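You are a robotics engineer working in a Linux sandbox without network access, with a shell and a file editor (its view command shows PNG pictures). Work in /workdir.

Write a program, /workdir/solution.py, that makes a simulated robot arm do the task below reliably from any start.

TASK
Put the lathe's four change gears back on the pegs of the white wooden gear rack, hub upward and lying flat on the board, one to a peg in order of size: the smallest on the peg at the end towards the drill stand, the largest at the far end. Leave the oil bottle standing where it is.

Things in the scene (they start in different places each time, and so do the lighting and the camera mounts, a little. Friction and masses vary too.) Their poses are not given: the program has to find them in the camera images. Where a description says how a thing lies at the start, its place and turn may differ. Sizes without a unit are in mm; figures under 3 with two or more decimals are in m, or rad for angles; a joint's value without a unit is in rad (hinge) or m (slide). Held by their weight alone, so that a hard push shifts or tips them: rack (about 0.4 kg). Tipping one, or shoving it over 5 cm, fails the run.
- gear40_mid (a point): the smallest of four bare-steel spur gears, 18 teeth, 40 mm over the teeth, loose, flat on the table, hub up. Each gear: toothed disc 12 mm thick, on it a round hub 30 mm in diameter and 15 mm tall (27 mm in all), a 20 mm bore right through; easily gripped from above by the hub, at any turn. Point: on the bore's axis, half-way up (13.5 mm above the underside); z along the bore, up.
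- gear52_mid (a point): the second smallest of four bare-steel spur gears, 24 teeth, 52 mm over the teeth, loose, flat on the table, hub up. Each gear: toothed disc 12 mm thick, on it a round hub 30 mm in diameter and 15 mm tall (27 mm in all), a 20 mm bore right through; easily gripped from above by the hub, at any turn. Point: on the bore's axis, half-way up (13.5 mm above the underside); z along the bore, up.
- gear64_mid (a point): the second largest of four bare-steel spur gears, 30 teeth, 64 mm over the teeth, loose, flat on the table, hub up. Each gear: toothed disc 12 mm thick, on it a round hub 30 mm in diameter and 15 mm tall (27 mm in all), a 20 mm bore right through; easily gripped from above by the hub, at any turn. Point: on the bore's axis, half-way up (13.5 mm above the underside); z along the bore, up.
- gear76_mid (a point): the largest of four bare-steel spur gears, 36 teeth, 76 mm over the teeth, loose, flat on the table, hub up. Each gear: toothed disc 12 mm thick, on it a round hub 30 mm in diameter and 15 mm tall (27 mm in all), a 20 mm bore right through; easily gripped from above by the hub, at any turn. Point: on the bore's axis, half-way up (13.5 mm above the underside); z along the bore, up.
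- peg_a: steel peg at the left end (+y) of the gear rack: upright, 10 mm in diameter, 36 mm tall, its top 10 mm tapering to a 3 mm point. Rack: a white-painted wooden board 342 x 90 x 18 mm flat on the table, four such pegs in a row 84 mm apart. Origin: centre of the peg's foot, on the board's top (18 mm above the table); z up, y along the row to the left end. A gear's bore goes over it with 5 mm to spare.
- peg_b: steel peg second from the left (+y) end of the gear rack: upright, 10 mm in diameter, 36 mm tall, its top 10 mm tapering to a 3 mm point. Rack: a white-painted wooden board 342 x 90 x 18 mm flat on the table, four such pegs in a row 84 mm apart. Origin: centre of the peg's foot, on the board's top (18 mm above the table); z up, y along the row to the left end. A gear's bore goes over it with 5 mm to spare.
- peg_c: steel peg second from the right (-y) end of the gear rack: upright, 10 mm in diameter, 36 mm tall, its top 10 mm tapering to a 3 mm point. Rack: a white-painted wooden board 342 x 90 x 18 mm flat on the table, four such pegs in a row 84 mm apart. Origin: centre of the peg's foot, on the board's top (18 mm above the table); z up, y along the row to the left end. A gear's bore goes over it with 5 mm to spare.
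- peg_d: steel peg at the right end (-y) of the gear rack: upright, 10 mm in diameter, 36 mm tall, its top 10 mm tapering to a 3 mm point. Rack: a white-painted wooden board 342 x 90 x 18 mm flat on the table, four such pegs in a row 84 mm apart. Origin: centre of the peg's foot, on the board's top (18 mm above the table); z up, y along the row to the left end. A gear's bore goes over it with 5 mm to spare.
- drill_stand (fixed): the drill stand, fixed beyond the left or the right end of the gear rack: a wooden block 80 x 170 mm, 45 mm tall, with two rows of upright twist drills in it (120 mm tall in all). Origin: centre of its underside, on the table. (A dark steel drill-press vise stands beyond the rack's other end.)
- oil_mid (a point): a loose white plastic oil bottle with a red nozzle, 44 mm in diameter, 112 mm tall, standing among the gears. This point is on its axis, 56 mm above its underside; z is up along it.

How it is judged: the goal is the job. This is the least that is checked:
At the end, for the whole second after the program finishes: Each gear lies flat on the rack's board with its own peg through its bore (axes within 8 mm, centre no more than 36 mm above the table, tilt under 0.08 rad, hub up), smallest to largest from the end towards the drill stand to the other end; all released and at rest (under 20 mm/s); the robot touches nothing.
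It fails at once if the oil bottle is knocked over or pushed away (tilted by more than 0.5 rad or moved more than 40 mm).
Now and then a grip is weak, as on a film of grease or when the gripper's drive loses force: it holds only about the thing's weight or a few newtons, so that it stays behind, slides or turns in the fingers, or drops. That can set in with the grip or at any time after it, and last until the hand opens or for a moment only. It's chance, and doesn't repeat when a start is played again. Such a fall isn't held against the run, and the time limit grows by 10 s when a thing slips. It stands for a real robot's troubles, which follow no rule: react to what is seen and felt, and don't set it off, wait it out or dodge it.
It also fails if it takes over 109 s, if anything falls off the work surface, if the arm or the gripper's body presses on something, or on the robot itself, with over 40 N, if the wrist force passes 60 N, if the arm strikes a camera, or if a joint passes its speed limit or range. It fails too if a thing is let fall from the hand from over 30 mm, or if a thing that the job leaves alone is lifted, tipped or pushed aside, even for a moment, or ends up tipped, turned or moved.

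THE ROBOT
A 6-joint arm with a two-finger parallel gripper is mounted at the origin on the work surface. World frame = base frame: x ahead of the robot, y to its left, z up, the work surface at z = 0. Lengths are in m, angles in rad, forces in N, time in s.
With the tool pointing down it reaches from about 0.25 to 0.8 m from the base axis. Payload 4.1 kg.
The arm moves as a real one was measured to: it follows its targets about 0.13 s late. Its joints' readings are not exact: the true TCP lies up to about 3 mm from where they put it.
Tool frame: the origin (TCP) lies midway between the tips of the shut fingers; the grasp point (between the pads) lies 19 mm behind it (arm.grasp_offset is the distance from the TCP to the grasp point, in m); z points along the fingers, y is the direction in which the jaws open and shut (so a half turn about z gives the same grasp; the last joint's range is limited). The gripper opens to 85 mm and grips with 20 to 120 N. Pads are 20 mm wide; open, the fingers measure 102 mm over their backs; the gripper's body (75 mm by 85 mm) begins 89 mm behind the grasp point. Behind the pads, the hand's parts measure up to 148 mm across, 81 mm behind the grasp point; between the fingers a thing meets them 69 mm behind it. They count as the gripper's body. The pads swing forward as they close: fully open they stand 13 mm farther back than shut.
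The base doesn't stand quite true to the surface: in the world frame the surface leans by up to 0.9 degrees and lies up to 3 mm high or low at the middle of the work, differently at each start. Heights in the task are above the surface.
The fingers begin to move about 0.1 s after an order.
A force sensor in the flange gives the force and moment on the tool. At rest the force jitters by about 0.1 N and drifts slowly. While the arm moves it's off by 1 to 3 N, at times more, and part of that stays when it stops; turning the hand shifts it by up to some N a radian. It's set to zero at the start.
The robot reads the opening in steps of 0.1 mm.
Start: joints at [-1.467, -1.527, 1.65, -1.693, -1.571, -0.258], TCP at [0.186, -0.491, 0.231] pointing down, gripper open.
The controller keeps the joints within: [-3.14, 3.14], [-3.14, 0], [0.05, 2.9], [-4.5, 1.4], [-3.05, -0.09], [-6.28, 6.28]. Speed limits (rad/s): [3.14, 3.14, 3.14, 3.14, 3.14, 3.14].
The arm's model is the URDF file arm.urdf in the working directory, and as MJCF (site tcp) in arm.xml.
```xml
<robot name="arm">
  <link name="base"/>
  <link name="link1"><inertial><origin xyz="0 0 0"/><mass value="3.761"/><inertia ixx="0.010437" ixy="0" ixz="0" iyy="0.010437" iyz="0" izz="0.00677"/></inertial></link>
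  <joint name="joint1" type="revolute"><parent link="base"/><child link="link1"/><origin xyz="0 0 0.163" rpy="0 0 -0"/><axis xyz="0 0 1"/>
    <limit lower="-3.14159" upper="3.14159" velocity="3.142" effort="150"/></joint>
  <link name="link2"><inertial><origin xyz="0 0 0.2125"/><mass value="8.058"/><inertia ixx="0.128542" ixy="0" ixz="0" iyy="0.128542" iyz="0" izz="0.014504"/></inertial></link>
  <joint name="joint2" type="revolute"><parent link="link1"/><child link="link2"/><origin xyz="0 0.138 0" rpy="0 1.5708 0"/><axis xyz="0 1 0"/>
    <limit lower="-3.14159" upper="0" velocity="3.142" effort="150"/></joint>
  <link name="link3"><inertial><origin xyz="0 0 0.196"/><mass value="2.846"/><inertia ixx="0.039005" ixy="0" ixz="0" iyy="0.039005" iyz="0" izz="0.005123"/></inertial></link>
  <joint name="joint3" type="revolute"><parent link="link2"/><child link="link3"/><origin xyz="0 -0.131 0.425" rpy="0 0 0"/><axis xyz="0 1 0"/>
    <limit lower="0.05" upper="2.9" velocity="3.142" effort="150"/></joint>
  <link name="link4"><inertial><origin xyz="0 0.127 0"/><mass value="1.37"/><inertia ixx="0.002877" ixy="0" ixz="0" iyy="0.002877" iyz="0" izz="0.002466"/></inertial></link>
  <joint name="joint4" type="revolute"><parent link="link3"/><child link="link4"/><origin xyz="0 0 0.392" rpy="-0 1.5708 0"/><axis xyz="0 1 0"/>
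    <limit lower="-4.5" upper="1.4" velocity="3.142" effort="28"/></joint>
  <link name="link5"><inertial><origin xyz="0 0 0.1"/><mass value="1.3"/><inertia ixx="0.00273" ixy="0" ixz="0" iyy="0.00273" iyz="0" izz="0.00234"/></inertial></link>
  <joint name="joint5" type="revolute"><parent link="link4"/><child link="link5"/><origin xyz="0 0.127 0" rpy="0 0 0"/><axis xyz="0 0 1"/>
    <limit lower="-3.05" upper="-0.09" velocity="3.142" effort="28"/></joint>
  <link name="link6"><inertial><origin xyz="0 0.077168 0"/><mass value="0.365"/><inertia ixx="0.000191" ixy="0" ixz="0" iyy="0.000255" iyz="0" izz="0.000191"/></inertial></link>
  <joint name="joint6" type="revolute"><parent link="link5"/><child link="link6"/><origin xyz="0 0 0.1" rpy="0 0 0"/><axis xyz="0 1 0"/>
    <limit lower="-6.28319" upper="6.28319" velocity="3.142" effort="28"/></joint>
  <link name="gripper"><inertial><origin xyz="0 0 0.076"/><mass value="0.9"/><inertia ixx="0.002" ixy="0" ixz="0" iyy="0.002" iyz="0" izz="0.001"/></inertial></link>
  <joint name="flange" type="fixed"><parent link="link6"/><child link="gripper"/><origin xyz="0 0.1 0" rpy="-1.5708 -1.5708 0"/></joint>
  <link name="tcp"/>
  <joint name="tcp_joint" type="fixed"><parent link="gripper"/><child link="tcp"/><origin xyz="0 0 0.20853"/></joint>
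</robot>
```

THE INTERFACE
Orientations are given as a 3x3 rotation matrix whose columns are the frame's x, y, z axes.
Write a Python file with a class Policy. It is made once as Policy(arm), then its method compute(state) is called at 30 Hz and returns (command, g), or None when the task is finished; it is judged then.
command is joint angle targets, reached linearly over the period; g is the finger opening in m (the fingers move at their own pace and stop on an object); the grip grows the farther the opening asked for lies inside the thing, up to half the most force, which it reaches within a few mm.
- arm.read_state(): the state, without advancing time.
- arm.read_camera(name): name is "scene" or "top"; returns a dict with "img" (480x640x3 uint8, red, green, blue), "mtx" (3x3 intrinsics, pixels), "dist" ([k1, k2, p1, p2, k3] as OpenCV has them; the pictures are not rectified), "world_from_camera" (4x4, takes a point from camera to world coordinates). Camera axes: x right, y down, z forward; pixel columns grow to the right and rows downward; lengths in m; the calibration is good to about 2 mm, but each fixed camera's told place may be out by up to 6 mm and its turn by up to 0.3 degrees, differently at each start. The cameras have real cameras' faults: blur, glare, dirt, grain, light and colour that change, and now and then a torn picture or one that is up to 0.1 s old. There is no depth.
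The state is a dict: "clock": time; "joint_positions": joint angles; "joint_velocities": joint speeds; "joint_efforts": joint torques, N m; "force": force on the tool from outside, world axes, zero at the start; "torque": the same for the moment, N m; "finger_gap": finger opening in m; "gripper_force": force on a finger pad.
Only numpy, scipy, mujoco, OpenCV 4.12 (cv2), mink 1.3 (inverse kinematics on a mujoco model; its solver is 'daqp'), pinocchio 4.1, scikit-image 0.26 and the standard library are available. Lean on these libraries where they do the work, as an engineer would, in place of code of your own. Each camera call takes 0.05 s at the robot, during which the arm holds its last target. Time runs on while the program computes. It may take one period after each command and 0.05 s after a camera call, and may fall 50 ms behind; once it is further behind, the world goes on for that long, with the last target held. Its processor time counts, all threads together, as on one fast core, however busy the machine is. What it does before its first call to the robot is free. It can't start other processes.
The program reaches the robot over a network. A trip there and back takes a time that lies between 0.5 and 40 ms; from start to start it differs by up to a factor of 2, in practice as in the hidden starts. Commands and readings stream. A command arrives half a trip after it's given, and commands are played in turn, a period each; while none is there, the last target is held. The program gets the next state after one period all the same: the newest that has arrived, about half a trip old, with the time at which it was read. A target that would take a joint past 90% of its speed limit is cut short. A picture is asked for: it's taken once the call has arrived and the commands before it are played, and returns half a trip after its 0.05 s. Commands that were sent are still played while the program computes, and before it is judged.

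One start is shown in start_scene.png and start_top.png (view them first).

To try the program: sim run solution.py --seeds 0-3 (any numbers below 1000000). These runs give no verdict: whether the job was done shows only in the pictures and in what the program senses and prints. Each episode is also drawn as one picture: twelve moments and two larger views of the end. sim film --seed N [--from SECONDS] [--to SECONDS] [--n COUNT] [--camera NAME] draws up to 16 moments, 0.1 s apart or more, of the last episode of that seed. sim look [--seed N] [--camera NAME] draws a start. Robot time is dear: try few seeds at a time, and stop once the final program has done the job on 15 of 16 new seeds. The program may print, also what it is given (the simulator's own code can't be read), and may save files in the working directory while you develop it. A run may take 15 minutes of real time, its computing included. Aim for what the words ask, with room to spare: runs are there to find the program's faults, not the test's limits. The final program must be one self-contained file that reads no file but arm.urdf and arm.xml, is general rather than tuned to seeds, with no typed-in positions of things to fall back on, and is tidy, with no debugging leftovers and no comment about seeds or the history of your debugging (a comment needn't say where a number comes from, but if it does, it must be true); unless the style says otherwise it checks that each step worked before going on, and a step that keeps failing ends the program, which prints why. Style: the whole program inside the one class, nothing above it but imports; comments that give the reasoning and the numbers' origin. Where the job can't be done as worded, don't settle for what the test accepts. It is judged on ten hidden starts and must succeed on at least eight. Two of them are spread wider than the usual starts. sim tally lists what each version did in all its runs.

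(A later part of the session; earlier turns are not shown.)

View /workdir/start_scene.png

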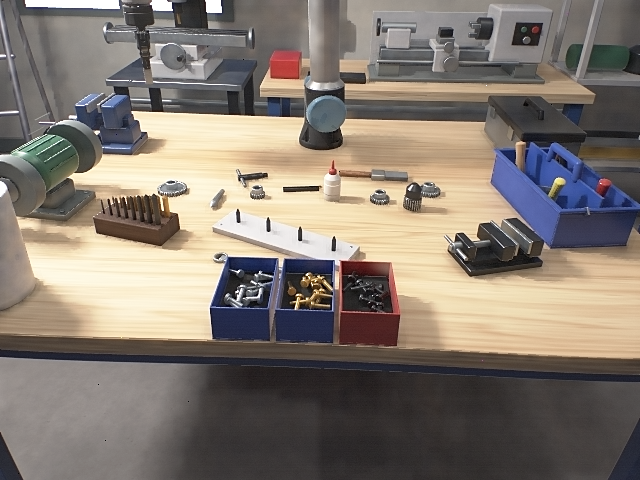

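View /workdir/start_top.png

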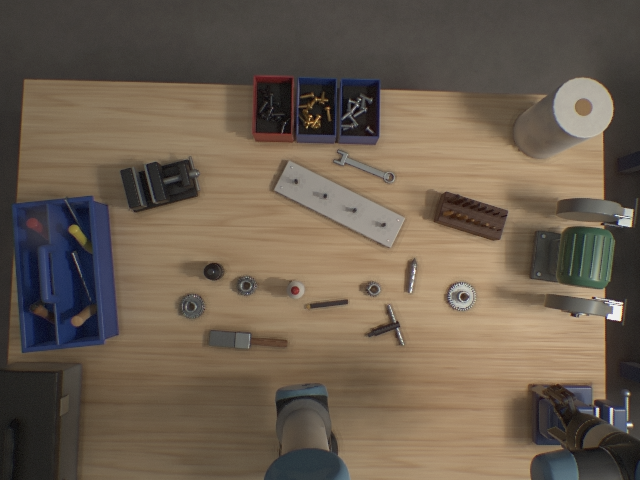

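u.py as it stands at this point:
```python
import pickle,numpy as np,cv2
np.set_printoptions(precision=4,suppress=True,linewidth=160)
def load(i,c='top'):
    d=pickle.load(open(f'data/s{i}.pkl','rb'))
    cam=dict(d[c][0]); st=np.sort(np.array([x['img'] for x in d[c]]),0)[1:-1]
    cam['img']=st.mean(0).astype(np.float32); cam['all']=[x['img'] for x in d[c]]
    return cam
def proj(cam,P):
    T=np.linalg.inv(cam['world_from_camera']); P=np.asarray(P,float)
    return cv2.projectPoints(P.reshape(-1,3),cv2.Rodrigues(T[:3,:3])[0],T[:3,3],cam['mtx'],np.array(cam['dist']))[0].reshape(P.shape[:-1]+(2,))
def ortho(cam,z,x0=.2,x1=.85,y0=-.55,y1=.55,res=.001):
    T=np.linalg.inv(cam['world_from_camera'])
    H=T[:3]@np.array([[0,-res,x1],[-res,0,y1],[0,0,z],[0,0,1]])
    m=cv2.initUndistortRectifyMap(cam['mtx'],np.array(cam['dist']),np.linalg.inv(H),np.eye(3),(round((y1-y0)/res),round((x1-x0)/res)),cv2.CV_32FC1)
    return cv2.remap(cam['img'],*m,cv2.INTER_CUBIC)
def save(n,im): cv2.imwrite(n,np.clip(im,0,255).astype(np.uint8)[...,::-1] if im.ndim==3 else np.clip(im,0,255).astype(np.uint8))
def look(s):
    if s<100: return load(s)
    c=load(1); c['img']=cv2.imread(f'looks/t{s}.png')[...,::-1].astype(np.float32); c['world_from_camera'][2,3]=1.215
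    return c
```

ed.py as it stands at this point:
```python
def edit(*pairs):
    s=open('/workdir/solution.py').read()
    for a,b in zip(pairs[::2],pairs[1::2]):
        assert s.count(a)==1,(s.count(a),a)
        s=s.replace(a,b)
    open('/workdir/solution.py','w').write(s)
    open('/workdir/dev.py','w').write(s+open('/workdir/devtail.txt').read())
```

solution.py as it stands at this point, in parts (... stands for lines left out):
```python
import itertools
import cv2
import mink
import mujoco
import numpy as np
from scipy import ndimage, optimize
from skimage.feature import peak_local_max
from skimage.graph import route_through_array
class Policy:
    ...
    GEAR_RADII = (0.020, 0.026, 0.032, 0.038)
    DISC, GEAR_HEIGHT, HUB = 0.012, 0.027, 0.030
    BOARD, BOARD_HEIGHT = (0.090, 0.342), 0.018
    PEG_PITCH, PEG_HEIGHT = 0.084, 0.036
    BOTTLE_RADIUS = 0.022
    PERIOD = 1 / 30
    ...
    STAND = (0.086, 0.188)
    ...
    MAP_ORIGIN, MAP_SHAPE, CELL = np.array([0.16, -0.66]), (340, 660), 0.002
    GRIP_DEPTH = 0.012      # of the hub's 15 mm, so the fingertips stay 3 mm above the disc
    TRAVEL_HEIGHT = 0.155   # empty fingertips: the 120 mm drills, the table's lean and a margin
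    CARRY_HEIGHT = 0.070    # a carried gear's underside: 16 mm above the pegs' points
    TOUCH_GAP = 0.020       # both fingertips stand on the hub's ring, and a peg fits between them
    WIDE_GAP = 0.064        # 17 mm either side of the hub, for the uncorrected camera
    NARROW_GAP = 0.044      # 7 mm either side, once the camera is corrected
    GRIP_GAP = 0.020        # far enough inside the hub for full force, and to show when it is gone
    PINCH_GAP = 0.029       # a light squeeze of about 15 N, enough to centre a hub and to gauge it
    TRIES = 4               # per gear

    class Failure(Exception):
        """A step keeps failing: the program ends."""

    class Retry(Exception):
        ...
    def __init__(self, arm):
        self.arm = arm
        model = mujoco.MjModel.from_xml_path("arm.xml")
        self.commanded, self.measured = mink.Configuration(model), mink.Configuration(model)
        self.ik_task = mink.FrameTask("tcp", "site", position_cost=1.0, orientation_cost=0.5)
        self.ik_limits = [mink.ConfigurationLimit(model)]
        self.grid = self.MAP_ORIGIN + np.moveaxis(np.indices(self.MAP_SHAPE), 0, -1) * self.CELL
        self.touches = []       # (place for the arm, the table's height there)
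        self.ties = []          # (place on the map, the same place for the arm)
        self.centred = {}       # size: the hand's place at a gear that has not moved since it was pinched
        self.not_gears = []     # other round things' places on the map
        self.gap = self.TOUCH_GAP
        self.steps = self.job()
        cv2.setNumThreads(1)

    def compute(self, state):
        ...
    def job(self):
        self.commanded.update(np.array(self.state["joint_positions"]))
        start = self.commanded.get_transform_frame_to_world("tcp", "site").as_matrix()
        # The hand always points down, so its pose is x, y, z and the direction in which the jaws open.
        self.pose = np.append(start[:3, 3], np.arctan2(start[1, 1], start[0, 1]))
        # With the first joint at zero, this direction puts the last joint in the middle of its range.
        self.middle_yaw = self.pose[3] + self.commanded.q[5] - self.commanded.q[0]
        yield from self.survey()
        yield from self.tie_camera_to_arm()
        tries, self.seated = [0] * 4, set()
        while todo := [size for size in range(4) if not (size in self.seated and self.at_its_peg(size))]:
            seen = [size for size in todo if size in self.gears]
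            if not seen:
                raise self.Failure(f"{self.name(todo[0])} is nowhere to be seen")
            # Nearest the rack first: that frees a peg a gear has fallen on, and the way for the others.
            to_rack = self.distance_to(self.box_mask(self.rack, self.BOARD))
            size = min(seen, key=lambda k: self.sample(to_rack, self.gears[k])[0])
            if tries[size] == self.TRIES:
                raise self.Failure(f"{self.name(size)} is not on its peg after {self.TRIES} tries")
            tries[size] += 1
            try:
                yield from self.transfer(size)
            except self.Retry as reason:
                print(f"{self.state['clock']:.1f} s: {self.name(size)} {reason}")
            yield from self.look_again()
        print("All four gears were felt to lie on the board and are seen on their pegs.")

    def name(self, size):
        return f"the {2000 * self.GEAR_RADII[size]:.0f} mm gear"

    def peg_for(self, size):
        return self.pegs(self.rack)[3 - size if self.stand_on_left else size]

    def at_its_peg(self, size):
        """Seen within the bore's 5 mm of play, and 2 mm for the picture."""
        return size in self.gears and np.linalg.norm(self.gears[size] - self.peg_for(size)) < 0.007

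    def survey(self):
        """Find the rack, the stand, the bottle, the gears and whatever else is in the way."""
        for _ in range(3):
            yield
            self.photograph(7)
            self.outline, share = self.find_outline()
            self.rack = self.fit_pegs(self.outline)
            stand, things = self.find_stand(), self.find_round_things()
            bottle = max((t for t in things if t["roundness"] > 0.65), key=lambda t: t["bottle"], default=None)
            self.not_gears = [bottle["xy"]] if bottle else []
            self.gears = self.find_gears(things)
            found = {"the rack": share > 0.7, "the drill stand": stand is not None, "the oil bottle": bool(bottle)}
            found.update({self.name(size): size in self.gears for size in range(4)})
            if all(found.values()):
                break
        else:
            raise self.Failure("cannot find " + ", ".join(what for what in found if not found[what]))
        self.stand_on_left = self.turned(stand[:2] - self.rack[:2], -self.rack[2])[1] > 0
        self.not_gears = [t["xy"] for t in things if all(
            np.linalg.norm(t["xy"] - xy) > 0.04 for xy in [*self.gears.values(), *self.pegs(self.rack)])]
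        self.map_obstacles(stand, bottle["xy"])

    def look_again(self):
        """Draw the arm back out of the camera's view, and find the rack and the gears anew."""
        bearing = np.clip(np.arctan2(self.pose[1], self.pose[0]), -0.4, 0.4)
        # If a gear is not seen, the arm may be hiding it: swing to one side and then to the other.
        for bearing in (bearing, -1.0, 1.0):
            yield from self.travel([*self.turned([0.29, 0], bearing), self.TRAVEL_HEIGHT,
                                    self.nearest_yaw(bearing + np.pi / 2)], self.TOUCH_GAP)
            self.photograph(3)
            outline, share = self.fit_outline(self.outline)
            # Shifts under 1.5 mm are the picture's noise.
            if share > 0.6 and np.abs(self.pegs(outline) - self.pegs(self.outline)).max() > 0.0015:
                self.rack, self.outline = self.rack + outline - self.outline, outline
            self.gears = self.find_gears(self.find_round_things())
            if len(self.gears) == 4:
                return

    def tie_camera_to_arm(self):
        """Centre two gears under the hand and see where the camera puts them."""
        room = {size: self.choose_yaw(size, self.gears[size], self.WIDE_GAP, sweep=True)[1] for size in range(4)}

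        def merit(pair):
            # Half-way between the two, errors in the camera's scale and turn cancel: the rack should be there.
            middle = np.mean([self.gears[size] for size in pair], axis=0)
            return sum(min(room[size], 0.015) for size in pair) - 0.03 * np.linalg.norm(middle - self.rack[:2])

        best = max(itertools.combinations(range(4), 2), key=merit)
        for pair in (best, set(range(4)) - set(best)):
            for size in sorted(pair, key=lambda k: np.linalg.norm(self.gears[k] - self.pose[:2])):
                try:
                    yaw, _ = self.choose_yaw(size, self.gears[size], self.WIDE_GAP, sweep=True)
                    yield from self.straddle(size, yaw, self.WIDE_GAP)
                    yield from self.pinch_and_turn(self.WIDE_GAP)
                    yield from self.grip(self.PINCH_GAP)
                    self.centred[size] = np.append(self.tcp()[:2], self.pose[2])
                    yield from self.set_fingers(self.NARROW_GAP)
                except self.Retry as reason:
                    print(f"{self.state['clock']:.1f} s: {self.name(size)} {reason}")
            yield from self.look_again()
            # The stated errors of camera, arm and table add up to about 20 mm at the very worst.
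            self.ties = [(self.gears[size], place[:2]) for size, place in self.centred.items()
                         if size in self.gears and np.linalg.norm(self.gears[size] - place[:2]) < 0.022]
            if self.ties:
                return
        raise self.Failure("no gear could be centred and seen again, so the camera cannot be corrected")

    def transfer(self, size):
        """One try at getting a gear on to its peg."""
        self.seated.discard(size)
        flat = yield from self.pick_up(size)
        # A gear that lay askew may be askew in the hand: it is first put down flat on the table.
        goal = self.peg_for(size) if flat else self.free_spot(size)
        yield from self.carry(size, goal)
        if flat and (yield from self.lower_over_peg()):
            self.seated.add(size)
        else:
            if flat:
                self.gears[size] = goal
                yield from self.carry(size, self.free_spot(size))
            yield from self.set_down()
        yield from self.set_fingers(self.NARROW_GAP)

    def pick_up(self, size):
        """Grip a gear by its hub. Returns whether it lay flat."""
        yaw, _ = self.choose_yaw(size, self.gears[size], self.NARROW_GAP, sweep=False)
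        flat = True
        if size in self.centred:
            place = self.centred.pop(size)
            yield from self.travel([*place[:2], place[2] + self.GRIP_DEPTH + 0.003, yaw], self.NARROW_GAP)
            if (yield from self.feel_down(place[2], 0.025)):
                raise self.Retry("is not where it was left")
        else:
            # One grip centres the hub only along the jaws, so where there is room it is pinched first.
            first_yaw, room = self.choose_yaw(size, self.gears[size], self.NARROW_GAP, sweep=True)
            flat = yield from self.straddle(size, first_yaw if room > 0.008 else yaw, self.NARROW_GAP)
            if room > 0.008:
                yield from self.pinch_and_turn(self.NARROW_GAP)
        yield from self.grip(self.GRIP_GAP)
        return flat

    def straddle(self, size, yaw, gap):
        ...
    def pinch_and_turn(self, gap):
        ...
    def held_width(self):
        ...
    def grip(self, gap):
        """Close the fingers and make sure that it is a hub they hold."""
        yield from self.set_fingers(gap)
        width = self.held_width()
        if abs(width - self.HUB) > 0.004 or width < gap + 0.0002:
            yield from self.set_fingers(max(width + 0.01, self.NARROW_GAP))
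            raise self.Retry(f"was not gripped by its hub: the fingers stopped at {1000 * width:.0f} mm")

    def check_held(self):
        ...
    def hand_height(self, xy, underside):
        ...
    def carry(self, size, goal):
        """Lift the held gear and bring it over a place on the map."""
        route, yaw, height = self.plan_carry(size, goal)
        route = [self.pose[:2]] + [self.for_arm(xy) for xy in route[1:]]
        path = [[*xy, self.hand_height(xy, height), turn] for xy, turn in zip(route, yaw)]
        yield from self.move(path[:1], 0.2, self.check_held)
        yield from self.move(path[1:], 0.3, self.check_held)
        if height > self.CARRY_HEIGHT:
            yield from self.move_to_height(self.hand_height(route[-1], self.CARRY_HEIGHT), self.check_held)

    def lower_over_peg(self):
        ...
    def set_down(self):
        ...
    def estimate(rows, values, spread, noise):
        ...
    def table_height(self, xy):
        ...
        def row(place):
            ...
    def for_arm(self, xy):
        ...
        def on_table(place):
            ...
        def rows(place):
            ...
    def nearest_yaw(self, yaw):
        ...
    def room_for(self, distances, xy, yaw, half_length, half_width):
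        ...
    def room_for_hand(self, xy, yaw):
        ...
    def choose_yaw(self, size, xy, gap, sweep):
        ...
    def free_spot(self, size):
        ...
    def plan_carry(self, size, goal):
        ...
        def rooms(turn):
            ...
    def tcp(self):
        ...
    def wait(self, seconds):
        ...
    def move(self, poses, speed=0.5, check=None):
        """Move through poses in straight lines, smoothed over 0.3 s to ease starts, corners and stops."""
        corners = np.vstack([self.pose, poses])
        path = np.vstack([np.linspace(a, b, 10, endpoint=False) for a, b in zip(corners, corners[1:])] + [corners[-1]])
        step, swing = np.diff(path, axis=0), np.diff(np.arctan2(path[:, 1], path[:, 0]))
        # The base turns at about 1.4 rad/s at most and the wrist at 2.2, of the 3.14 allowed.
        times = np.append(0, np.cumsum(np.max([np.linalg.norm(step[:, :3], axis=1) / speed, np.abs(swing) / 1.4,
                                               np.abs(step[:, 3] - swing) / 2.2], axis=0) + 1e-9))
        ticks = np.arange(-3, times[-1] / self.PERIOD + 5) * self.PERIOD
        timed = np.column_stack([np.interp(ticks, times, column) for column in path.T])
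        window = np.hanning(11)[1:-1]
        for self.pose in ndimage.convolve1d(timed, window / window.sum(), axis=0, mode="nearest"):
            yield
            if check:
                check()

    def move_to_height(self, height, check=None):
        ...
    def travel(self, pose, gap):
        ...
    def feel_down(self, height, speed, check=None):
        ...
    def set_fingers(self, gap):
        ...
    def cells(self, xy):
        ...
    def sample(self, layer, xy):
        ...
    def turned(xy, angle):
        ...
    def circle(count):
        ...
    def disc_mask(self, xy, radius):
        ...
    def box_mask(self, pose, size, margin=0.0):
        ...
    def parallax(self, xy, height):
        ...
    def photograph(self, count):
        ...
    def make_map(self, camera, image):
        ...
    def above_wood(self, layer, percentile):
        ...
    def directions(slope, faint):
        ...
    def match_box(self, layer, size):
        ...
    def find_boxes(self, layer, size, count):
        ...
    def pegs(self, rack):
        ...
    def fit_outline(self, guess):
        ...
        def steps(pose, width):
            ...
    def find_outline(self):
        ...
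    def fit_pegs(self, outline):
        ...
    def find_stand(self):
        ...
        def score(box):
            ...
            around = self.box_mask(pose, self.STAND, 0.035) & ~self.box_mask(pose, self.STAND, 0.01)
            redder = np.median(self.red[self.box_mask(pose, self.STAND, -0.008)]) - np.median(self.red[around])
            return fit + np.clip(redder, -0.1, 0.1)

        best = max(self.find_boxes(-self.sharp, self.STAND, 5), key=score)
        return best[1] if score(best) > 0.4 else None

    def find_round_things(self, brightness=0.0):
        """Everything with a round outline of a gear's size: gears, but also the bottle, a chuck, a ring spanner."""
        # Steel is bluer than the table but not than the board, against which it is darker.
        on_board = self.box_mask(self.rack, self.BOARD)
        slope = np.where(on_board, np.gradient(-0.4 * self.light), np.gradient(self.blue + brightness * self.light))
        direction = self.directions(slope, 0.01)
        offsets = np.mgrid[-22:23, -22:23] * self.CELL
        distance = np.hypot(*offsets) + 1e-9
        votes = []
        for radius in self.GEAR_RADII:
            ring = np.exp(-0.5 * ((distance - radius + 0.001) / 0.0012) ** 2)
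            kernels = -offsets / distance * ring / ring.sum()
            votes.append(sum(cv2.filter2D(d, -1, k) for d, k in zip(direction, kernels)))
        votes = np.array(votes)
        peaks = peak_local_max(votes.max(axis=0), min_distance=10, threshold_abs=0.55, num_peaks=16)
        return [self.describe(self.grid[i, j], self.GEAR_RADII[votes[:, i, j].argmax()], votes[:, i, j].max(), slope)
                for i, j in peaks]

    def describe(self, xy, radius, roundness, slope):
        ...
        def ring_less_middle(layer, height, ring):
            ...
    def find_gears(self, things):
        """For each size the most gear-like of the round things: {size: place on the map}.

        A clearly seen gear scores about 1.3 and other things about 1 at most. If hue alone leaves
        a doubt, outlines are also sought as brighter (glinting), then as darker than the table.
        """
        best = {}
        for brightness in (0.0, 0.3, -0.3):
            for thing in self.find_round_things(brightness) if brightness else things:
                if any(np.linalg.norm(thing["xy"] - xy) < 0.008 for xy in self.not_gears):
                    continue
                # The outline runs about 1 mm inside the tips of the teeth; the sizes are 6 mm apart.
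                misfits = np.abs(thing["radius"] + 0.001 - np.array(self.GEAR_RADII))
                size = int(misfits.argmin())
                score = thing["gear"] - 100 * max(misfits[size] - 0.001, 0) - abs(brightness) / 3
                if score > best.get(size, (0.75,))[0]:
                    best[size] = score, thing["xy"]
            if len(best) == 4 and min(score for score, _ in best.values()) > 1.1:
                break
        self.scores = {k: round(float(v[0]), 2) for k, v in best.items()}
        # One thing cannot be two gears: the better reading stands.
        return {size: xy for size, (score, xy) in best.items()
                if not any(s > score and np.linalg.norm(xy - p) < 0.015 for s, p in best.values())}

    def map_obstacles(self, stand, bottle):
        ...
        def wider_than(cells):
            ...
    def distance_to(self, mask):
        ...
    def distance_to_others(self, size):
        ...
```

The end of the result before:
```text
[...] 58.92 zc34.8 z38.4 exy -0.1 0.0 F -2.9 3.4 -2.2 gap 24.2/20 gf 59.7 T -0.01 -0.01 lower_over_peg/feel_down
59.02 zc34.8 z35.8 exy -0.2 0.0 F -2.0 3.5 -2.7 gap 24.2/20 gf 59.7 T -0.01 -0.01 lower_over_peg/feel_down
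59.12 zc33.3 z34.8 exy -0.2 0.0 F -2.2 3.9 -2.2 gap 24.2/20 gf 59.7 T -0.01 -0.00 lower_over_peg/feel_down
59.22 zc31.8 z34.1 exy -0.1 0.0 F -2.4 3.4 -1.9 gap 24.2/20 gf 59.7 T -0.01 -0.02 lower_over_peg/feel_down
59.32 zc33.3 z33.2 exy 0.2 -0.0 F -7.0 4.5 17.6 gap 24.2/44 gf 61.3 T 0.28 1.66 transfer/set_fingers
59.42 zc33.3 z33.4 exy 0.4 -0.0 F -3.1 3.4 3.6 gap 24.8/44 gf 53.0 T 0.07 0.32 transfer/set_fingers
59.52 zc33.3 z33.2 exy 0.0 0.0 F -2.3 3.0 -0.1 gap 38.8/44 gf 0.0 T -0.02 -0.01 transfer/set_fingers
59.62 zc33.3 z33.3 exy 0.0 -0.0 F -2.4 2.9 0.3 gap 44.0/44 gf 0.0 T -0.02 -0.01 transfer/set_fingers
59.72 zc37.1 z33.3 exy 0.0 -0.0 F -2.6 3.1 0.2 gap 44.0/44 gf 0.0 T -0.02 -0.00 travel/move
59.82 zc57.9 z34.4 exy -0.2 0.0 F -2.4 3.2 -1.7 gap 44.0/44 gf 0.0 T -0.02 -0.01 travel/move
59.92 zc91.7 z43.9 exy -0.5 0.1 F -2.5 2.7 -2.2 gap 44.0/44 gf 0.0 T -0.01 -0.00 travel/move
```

```bash
cd /workdir; cat > rec.py <<'E'
from u import *
import struct,re
from solution import Policy
b=open('logs/156313426.pkl','rb').read()
ims=[np.frombuffer(b[m.end():m.end()+3686400],np.float32).reshape(480,640,3) for m in re.finditer(re.escape(b'B'+struct.pack('<I',3686400)),b) if m.end()+3686400<len(b)]
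print(len(ims)); c=load(0); del c['all']
pickle.dump(([],[(i,dict(c,img=None),im.round().clip(0,255).astype(np.uint8)) for i,im in enumerate(ims)],[],0,0),open('logs/r0.pkl','wb'))
P=Policy(None); rows=[]
for k in (2,5,8,11):
    if k>=len(ims): break
    c['img']=ims[k]; P.make_map(c,ims[k])
    cut=lambda l:np.repeat(cv2.resize(l[50:220,230:480][::-1,::-1],None,fx=2.5,fy=2.5,interpolation=cv2.INTER_CUBIC)[...,None],3,2)
    rows.append(np.hstack([ortho(c,.006,.26,.6,-.2,.3,.0008),cut((P.blue-np.median(P.blue))*600+60),cut((P.red-np.median(P.red))*800+160)]))
save('m0.png',np.vstack(rows))
E
python rec.py; rm logs/156313426.pkl
python - <<'E'
import pickle,numpy as np
from solution import Policy
P=Policy(None); L=pickle.load(open('logs/156444599.pkl','rb'))[0]
P.commanded.update(np.array([-1.467, -1.527, 1.65, -1.693, -1.571, -0.258])); P.steps=iter(range(99999)); q0=P.commanded.q
for r in L:
    P.pose=np.array(r[1:5]); q=P.compute({})[0]; v=(q-q0)*30; q0=q
    if abs(v).max()>2.4: print(r[0],v.round(1),np.round(r[1:4],2),r[-1])
E
```

View /workdir/m0.png

```text
14
19.4917 [ 1.2  1.  -0.5 -0.5  0.   2.5] [0.28 0.15 0.16] job/tie_camera_to_arm/tie_camera_to_arm/straddle/travel/move
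19.525 [ 1.2  1.1 -0.6 -0.5  0.   2.6] [0.29 0.16 0.16] job/tie_camera_to_arm/tie_camera_to_arm/straddle/travel/move
19.5583 [ 1.2  1.1 -0.6 -0.5  0.   2.6] [0.3  0.18 0.16] job/tie_camera_to_arm/tie_camera_to_arm/straddle/travel/move
19.5917 [ 1.2  1.1 -0.7 -0.5 -0.   2.6] [0.3  0.19 0.16] job/tie_camera_to_arm/tie_camera_to_arm/straddle/travel/move
19.625 [ 1.1  1.1 -0.7 -0.4 -0.   2.6] [0.31 0.21 0.16] job/tie_camera_to_arm/tie_camera_to_arm/straddle/travel/move
19.6583 [ 1.1  1.1 -0.8 -0.4 -0.   2.6] [0.31 0.22 0.16] job/tie_camera_to_arm/tie_camera_to_arm/straddle/travel/move
19.6917 [ 1.   1.1 -0.8 -0.3 -0.   2.5] [0.32 0.23 0.16] job/tie_camera_to_arm/tie_camera_to_arm/straddle/travel/move
```

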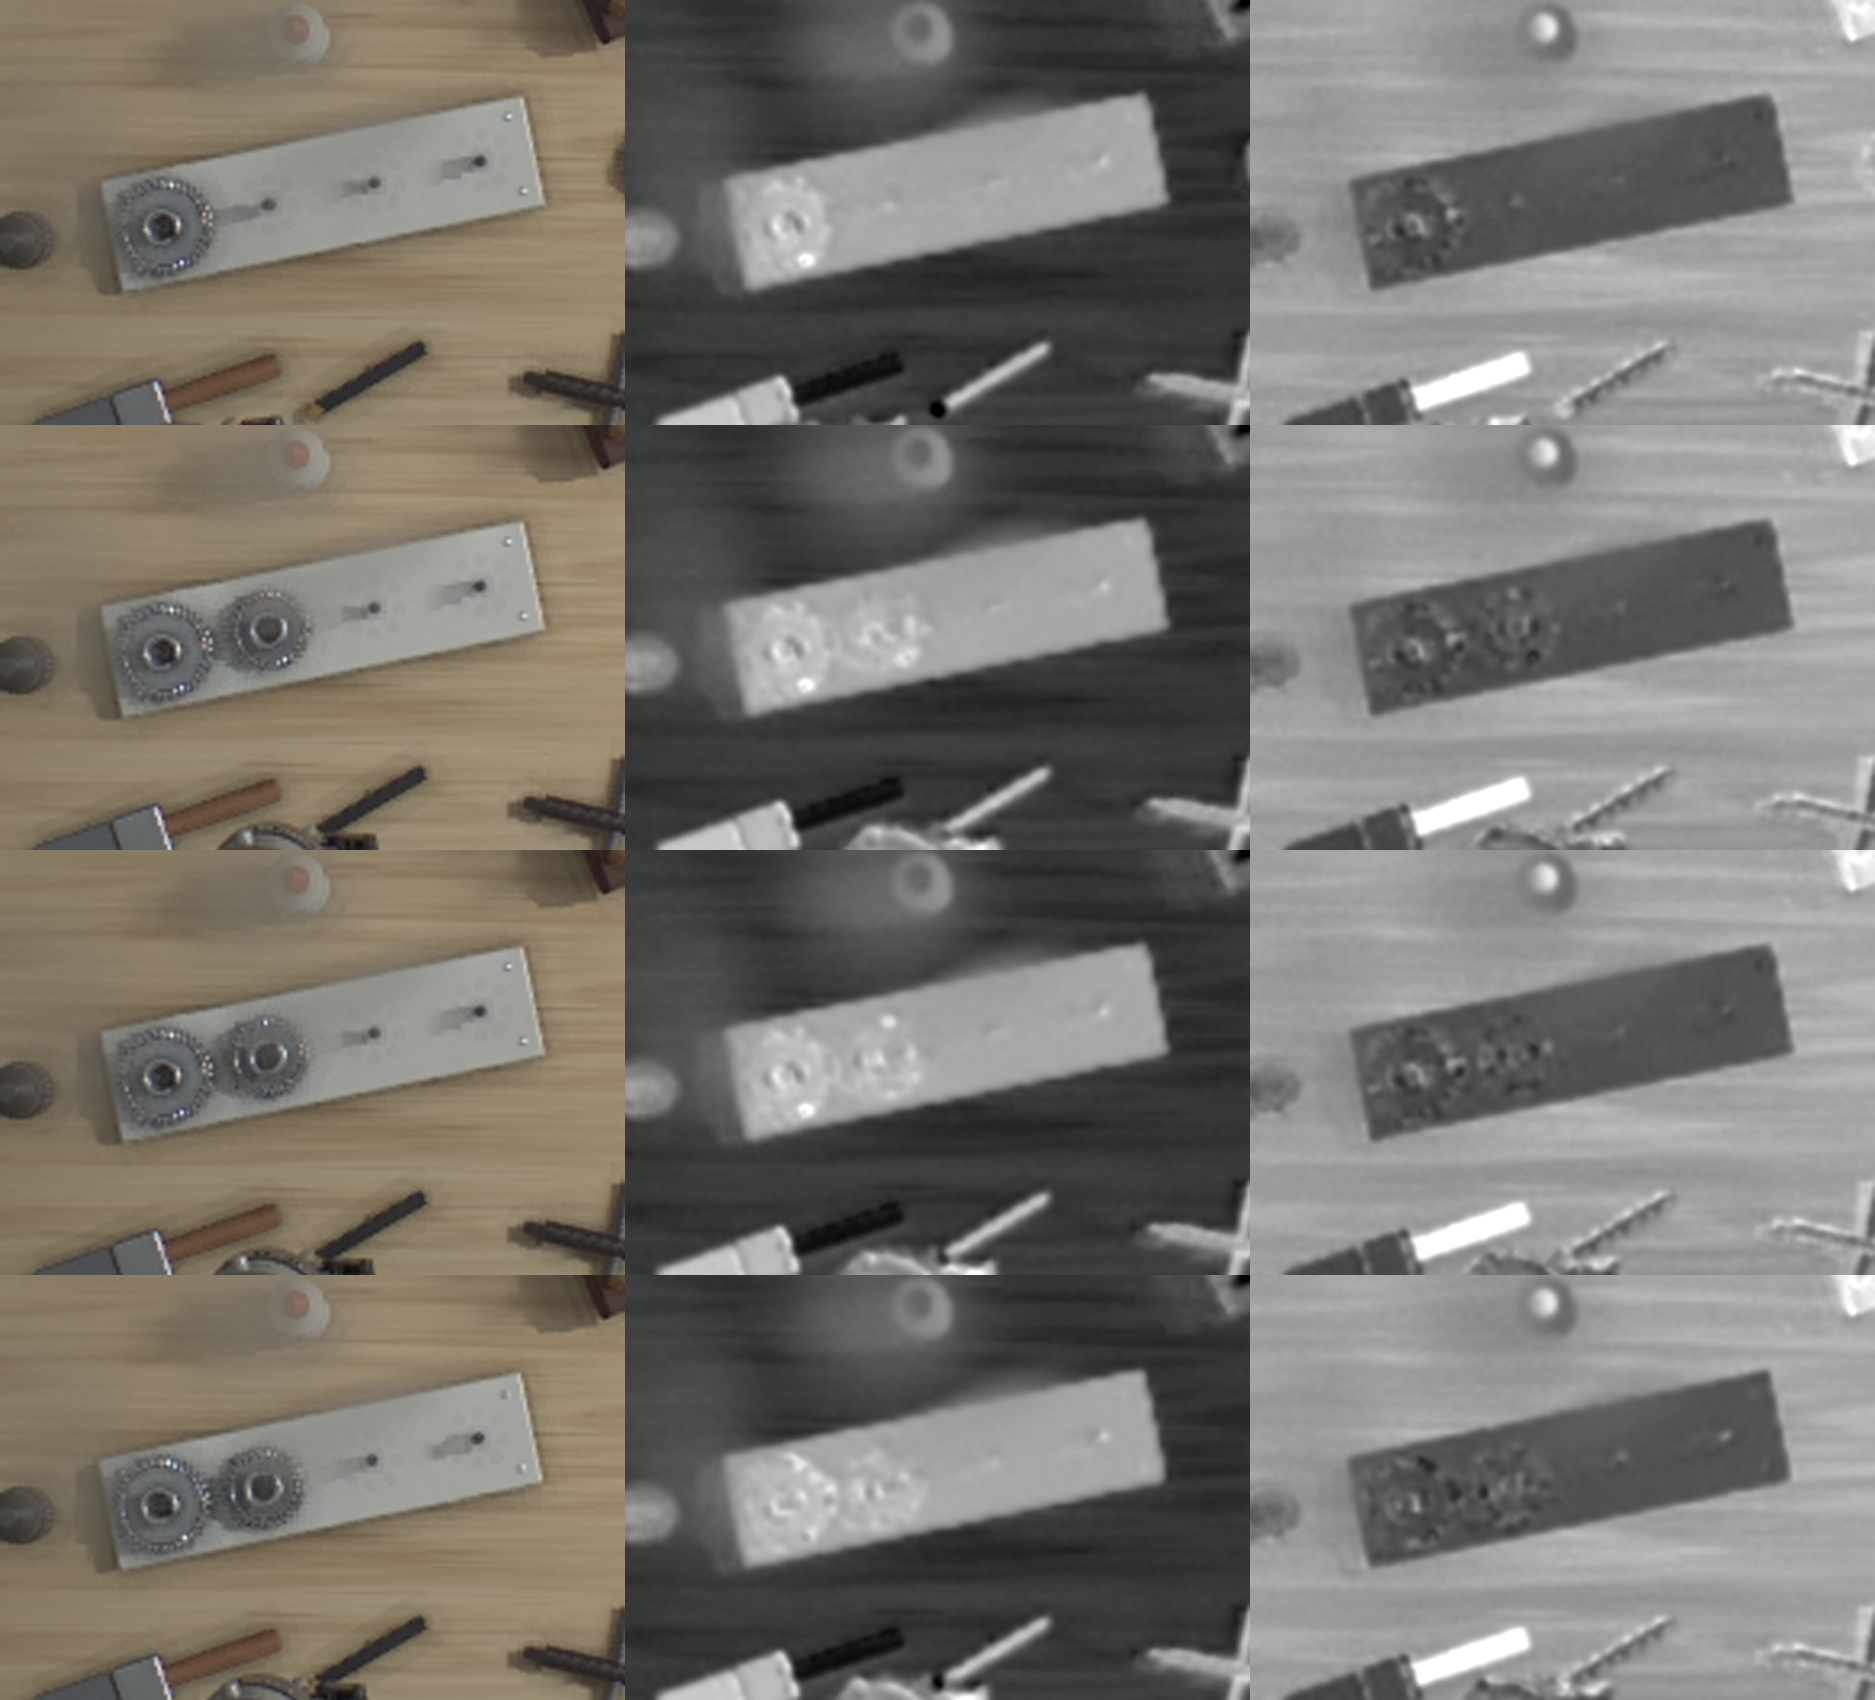

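```bash
cd /workdir; cat > p4.py <<'E'
from u import *
from solution import Policy
from skimage.feature import peak_local_max
np.set_printoptions(precision=2)
def ring(d,R):
    o=np.mgrid[-22:23,-22:23]*.002; r=np.hypot(*o)+1e-9; w=np.exp(-.5*((r-R)/.0012)**2); k=-o/r*w/w.sum()
    return sum(cv2.filter2D(a,-1,b) for a,b in zip(d,k))
def hub(P):
    d=P.directions(np.array(np.gradient(P.sharp)),.03)
    return d,(ring(d,.0135)-ring(d,.0085))/2
P=Policy(None); prof=[]; sc=[]; er=[]; fa=[]
for s in list(range(12))+list(range(100,130)):
    c=look(s); P.make_map(c,c['img']); P.rack=P.find_outline()[0]; T=P.find_round_things(); P.not_gears=[max(T,key=lambda t:t['bottle']*(t['roundness']>.65))['xy']]
    G=P.find_gears(T); d,H=hub(P); RR=[ring(d,r/1000) for r in range(5,19)]; H2=H.copy(); H2[P.disc_mask(P.not_gears[0],.02)]=0
    if min(P.scores.values())<1.15: print(s,P.scores)
    for k,xy in G.items():
        t=P.parallax(xy,.027); m=P.disc_mask(t,.012); i=np.unravel_index(np.where(m,H,-9).argmax(),H.shape); H2[m]=0
        sc.append(H[i]); er.append((P.grid[i]-t)*1e3); prof.append([r[i] for r in RR])
    fa.append((H2.max(),H[P.box_mask(P.rack,P.BOARD,.01)].max()))
print(np.mean(prof,0)); print(np.percentile(sc,[0,2,10,50]),np.mean(er,0),np.std(er,0),np.abs(er).max(0)); print(np.percentile(fa,[50,90,100],axis=0))
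for t,c,im in pickle.load(open('logs/r0.pkl','rb'))[1]:
    P.make_map(c,im.astype(np.float32)); 
    if t==0: P.rack=P.fit_pegs(P.find_outline()[0])
    d,H=hub(P); o=[]
    for p in P.parallax(P.pegs(P.rack),.045):
        i=np.unravel_index(np.where(P.disc_mask(p,.015),H,-9).argmax(),H.shape); o.append(np.r_[H[i],(P.grid[i]-p)*1e3])
    print(*o)
E
python p4.py
```

```text
101 {1: 1.31, 0: 1.31, 2: 1.3, 3: 1.12}
119 {2: 1.32, 1: 1.32, 0: 1.31, 3: 1.14}
125 {1: 1.31, 0: 1.3, 3: 1.27, 2: 1.01}
[-0.23 -0.46 -0.67 -0.83 -0.89 -0.86 -0.67 -0.32  0.13  0.48  0.58  0.45  0.19 -0.09]
[0.38 0.46 0.53 0.61] [-0.38 -0.63] [0.95 1.4 ] [3.68 4.48]
[[0.43 0.32]
 [0.46 0.36]
 [0.48 0.4 ]]
[ 0.27 -1.1   2.94] [ 0.26 -1.65  1.88] [ 0.28 -0.2  -5.18] [ 0.29  1.25 -2.23]
[ 0.26 -1.1   2.94] [ 0.27 -1.65  1.88] [ 0.28  1.8  -5.18] [ 0.29  1.25 -2.23]
[ 0.26 -1.1   2.94] [ 0.26 -1.65  1.88] [ 0.28 -0.2  -5.18] [ 0.48 -0.75 -2.23]
[ 0.28 -1.1   2.94] [ 0.25 -1.65  1.88] [ 0.27 -0.2  -5.18] [ 0.5  -0.75 -2.23]
[ 0.27 -1.1   2.94] [ 0.24  0.35 -4.12] [ 0.27 -0.2  -5.18] [ 0.5  -0.75 -2.23]
[ 0.27 -1.1   2.94] [ 0.26 -1.65  1.88] [ 0.49 -0.2  -1.18] [ 0.49 -0.75 -2.23]
[ 0.28 -1.1   2.94] [ 0.25 -1.65  1.88] [ 0.49 -0.2  -1.18] [ 0.5  -0.75 -2.23]
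[ 0.27 -1.1   2.94] [ 0.24 -1.65  1.88] [ 0.49 -0.2  -1.18] [ 0.49 -0.75 -2.23]
[ 0.27 -1.1   2.94] [ 0.26 -1.65  1.88] [ 0.43 -2.2   0.82] [ 0.48 -0.75 -2.23]
[ 0.27 -1.1   2.94] [ 0.25 -1.65  1.88] [ 0.42 -2.2  -1.18] [ 0.5  -0.75 -2.23]
[ 0.26 -1.1   2.94] [ 0.25 -1.65  1.88] [ 0.44 -2.2   0.82] [ 0.49 -0.75 -2.23]
[0.24 0.9  0.94] [ 0.27 -3.65  3.88] [ 0.55 -6.2   2.82] [ 0.5  -2.75 -0.23]
[0.22 0.9  0.94] [ 0.26 -3.65  3.88] [ 0.54 -6.2   2.82] [ 0.5  -2.75 -0.23]
[0.23 0.9  0.94] [ 0.26 -3.65  3.88] [ 0.55 -6.2   2.82] [ 0.5  -2.75 -0.23]
```

```bash
cd /workdir; python - <<'E'
from ed import edit
s=open('solution.py').read()
def between(a,b): i=s.index(a); return s[i:s.index(b,i)]
t=open('devtail.txt').read()
t=t.replace("s.maps.append((s.state['clock'],c,im))","s.maps.append((s.state['clock'],dict(c,img=None),im.round().clip(0,255).astype(np.uint8)))").replace("s.maps if r is None else []","s.maps").replace("len(s.log)%600==0","len(s.log)%150==0")
t=t.replace("[s.scores.get(k) for k in range(4)]","s.sc,'unseen %s'%s.unseen if s.unseen else ''").replace("        r=s.rack.copy()\n","        r=s.rack.copy(); s.sc=[]\n")
t+='''    def find_hub(s,size,reach):
        r=super().find_hub(size,reach); s.sc.append('%d:%.2f'%(size,r[0])); return r
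'''
open('devtail.txt','w').write(t)
edit(
between("        tries, self.seated = [0] * 4","            # Nearest the rack first"),
'''        tries = [0] * 4
        while todo := set(range(4)) - self.seated:
            seen = todo - self.unseen
            if not seen:
                raise self.Failure(f"{self.name(min(todo))} is nowhere to be seen")
''',
'''        print("All four gears were felt to lie on the board and are seen on their pegs.")
''','''        print(f"Done: all four gears were felt to lie on the board, and {4 - len(self.unseen)} are seen on their pegs.")
''',
between("    def at_its_peg","    def survey"),
'''    def at_its_peg(self, size):
        return np.allclose(self.gears[size], self.peg_for(size))

''',
"            self.gears = self.find_gears(things)\n","            self.gears = {size: xy for size, (_, xy) in self.find_gears(things).items()}\n",
between("            self.gears = self.find_gears(self.find_round_things())","    def tie_camera"),
'''            by_outline = self.find_gears(self.find_round_things())
            self.unseen = {size for size in range(4) if not self.follow(size, by_outline)}
            if self.unseen <= self.seated:
                return

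    def follow(self, size, by_outline):
        """Bring a gear's place up to date from the latest map. Returns whether it is seen.

        On bare table the outline is the most exact. On the board, or against another thing, it is
        lost among shadows, and the hub is sought: where it was last, then as far as it may have slid.
        """
        score, xy = by_outline.get(size, (0.0, None))
        if xy is None or (score < self.SURE_GEAR and np.linalg.norm(xy - self.gears[size]) > 0.022):
            score, xy = self.find_hub(size, 0.02)
            # A bare peg scores about 0.25, a hub 0.7.
            if score < 0.45:
                score, xy = self.find_hub(size, 0.15)
                if score < 0.5 or size in self.seated:
                    return False
        if self.ties and np.linalg.norm(xy - self.gears[size]) > 0.003:
            self.centred.pop(size, None)
        self.raw[size] = xy
        # A gear within 8 mm of a peg has it through the bore, and is best taken hold of about the peg.
        self.gears[size] = next((peg for peg in self.pegs(self.rack) if np.linalg.norm(peg - xy) < 0.008), xy)
        if not self.at_its_peg(size):
            self.seated.discard(size)
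        return True

''',
"if size in self.gears and np.linalg.norm(self.gears[size] - place[:2]) < 0.022]","if size not in self.unseen and np.linalg.norm(self.gears[size] - place[:2]) < 0.022]",
between("        self.seated.discard(size)\n        flat =","    def pick_up"),
'''        flat = yield from self.pick_up(size)
        # A gear that slipped on to its own peg has now been felt to lie flat there, and can stay.
        seated = flat and self.at_its_peg(size)
        try:
            if flat and not seated:
                yield from self.carry(size, self.peg_for(size))
                seated = yield from self.lower_over_peg()
            # One that lay askew, or will not go on, may be askew in the hand: it is put down flat first.
            if not seated:
                yield from self.carry(size, self.free_spot(size))
                yield from self.set_down()
        except self.Retry:
            self.gears[size] = self.tcp()[:2]
            raise
        yield from self.set_fingers(self.NARROW_GAP)
        if seated:
            self.seated.add(size)

''',
'''self.hand_height(route[-1], self.CARRY_HEIGHT), self.check_held)
''','''self.hand_height(route[-1], self.CARRY_HEIGHT), self.check_held)
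        self.gears[size] = goal
''',
"PINCH_GAP = 0.029       # a light squeeze of about 15 N, enough to centre a hub and to gauge it","PINCH_GAP = 0.027       # a lighter squeeze, to centre a hub and to gauge it (it reads 29 to 31 mm)",
"width < gap + 0.0002","width < gap + 0.0005",
"    TRIES = 4 ","    SURE_GEAR = 1.1         # outline score: a clearly seen gear has 1.3, other round things about 1 at most\n    TRIES = 4 ",
'''        self.not_gears = []     #''','''        self.seated = set()     # gears felt to lie on the board, on their own pegs
        self.unseen = set()     # gears not found in the latest picture
        self.raw = {}
        self.not_gears = []     #''',
"the wrist at 2.2","the wrist at about 1.8","swing) / 2.2]","swing) / 1.8]",
between("        # Steel is bluer than the table but not","        peaks = peak_local_max(votes.max"),
'''        slope = np.array(np.gradient(self.blue + brightness * self.light))
        edges = self.directions(slope, 0.01)
        votes = np.array([self.match_circle(edges, radius - 0.001) for radius in self.GEAR_RADII])
        votes[:, self.box_mask(self.rack, self.BOARD) | ~self.in_reach] = 0
''',
"    def find_round_things(",'''    def match_circle(self, edges, radius):
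        """Per cell, how well the edges on a circle round it point inwards (1) or outwards (-1)."""
        offsets = np.mgrid[-22:23, -22:23] * self.CELL
        distance = np.hypot(*offsets) + 1e-9
        ring = np.exp(-0.5 * ((distance - radius) / 0.0012) ** 2)
        return sum(cv2.filter2D(e, -1, k) for e, k in zip(edges, -offsets / distance * ring / ring.sum()))

    def find_hub(self, size, reach):
        """The best hub near a gear's last place, as (score, place): a bright ring round a dark bore."""
        edges = self.directions(np.array(np.gradient(self.sharp)), 0.03)
        votes = (self.match_circle(edges, self.HUB / 2) - self.match_circle(edges, 0.009)) / 2
        allowed = self.disc_mask(self.gears[size], reach) & self.in_reach
        for xy in self.not_gears + [xy for other, xy in self.gears.items() if other != size]:
            allowed &= ~self.disc_mask(xy, 0.012)
        votes = np.where(allowed, votes, 0)
        peak = self.grid[np.unravel_index(votes.argmax(), votes.shape)]
        weight = np.maximum(votes - votes.max() + 0.15, 0) * self.disc_mask(peak, 0.007)
        seen = self.MAP_ORIGIN + self.CELL * np.array(ndimage.center_of_mass(weight))
        height = self.GEAR_HEIGHT + self.BOARD_HEIGHT * self.sample(self.box_mask(self.rack, self.BOARD), seen)[0]
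        return votes.max(), 2 * seen - self.parallax(seen, height)

    def find_round_things(''',
"        self.touches = [] ","""        self.in_reach = self.disc_mask((0, 0), 0.8) & ~self.disc_mask((0, 0), 0.27)
        self.touches = [] """,
between('''{size: place on the map}.''','''        best = {}'''),'''{size: (score, place on the map)}.

        If hue alone leaves a doubt, outlines are also sought as brighter (a glinting gear), then as
        darker than the table.
        """
''',
between("            if len(best) == 4 and min(","        # One thing cannot"),'''            if all(size in self.seated or best.get(size, (0,))[0] > self.SURE_GEAR for size in range(4)):
                break
''',
"return {size: xy for size, (score, xy) in best.items()","return {size: (score, xy) for size, (score, xy) in best.items()",
"self.move(path[1:], 0.3,","self.move(path[1:], 0.25,")
t=open('devtail.txt').read().replace("(s.gears[k]-s.peg_for(k))*1e3","(s.raw[k]-s.peg_for(k))*1e3"); open('devtail.txt','w').write(t); edit()
E
sim run dev.py --seeds 0-3
```

```text
seed 0: ran (66.24 s, 2.6 s of it while the program computed)
  peaks (forces smoothed over 0.04 s; joint_speed as a share of its limit): {'wrist_N': 20.93, 'joint_speed': 0.6}
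  printed:
    log 260076225
    18.9 look []  
    ties (array([ 470.4, -230.6]), array([-3. ,  0.2])) (array([506. , 277.7]), array([-7.7, -1.4])) z [0.4 4.3]
       seat True 0.6
    27.9 look ['3:0.66']  3:[-0.2 -2.2] 
       seat True 0.8
    37.8 look ['2:0.68', '3:0.65']  2:[-0.2 -1.5] 3:[-0.2 -2.1] 
       seat True 0.7
    49.9 look ['0:0.57', '2:0.69', '3:0.65']  0:[-1.1 -0.5] 2:[-0.2 -1.5] 3:[-0.2 -2. ] 
       seat True 1.0
    64.3 look ['0:0.57', '1:0.73', '2:0.68', '3:0.65']  0:[-1.1 -0.5] 1:[-0.1 -2.1] 2:[-0.2 -1.5] 3:[-0.2 -2. ] 
    Done: all four gears were felt to lie on the board, and 4 are seen on their pegs.
seed 1: ran (66.11 s, 2.62 s of it while the program computed)
  peaks (forces smoothed over 0.04 s; joint_speed as a share of its limit): {'wrist_N': 22.59, 'joint_speed': 0.66}
  printed:
    log 260137294
    18.8 look []  
    ties (array([ 480.2, -373.9]), array([ 5.7, -8.4])) (array([ 438.5, -229.3]), array([ 4.4, -6.7])) z [0.3 0.3]
       seat True -0.7
    29.4 look ['0:0.65']  0:[-1.  -0.6] 
       seat True -1.6
    39.7 look ['0:0.59', '2:0.67']  0:[-1.3 -0.8] 2:[-0.8  1.3] 
       seat True -1.1
    53.0 look ['0:0.63', '1:0.79', '2:0.68']  0:[-1.3 -0.8] 1:[-3.5 -1. ] 2:[-0.5  1.1] 
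       seat True -1.8
    64.2 look ['0:0.64', '1:0.80', '2:0.66', '3:0.67']  0:[-1.3 -1. ] 1:[-3.5 -0.7] 2:[-0.9  1.5] 3:[-1.3  1.3] 
    Done: all four gears were felt to lie on the board, and 4 are seen on their pegs.
seed 2: ran (70.55 s, 2.64 s of it while the program computed)
  peaks (forces smoothed over 0.04 s; joint_speed as a share of its limit): {'wrist_N': 34.45, 'joint_speed': 0.59}
  printed:
    log 260084251
    19.6 look []  
    ties (array([ 510.7, -256.1]), array([-4.9,  2.6])) (array([449.9, 274.8]), array([-7.7, -0. ])) z [-3.7  1.5]
       seat True 1.0
    30.1 look ['0:0.71']  0:[-1.6 -0.3] 
       seat True 0.8
    39.7 look ['0:0.73', '1:0.75']  0:[-1.6 -0.3] 1:[-1.6 -0.2] 
       seat True 0.7
    53.5 look ['0:0.73', '1:0.75', '2:0.74']  0:[-1.6 -0.3] 1:[-1.6 -0.2] 2:[-0.2 -0.3] 
       seat True 0.7
    68.6 look ['0:0.74', '1:0.75', '2:0.75', '3:0.74']  0:[-1.6 -0.3] 1:[-1.6 -0.2] 2:[-0.3 -0.3] 3:[-0.5  0.8] 
    Done: all four gears were felt to lie on the board, and 4 are seen on their pegs.
seed 3: ran (67.05 s, 2.62 s of it while the program computed)
  peaks (forces smoothed over 0.04 s; joint_speed as a share of its limit): {'wrist_N': 36.05, 'joint_speed': 0.67}
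  printed:
    log 260099797
    20.2 look []  
    ties (array([ 487.9, -328.5]), array([0.2, 4.7])) (array([415.7, 379.4]), array([-4.2,  3.9])) z [-4.3 -2.5]
       seat True 0.8
    32.1 look ['1:0.74']  1:[-1.2 -2. ] 
       seat True 0.6
    45.3 look ['1:0.74', '3:0.72']  1:[-1.2 -2.1] 3:[-1.1 -1. ] 
       seat True 0.8
    55.3 look ['1:0.74', '2:0.69', '3:0.70']  1:[-1.2 -2.1] 2:[-1.3 -1.7] 3:[-1.1 -1. ] 
       seat True 0.6
    65.1 look ['0:0.65', '1:0.75', '2:0.70', '3:0.71']  0:[-0.4 -3. ] 1:[-1.2 -2.1] 2:[-1.3 -1.7] 3:[-1.1 -1. ] 
    Done: all four gears were felt to lie on the board, and 4 are seen on their pegs.
seed 0 drawn, picture: /workdir/pics/film_22_0.png
seed 1 drawn, picture: /workdir/pics/film_22_1.png
seed 2 drawn, picture: /workdir/pics/film_22_2.png
seed 3 drawn, picture: /workdir/pics/film_22_3.png
4 run
```

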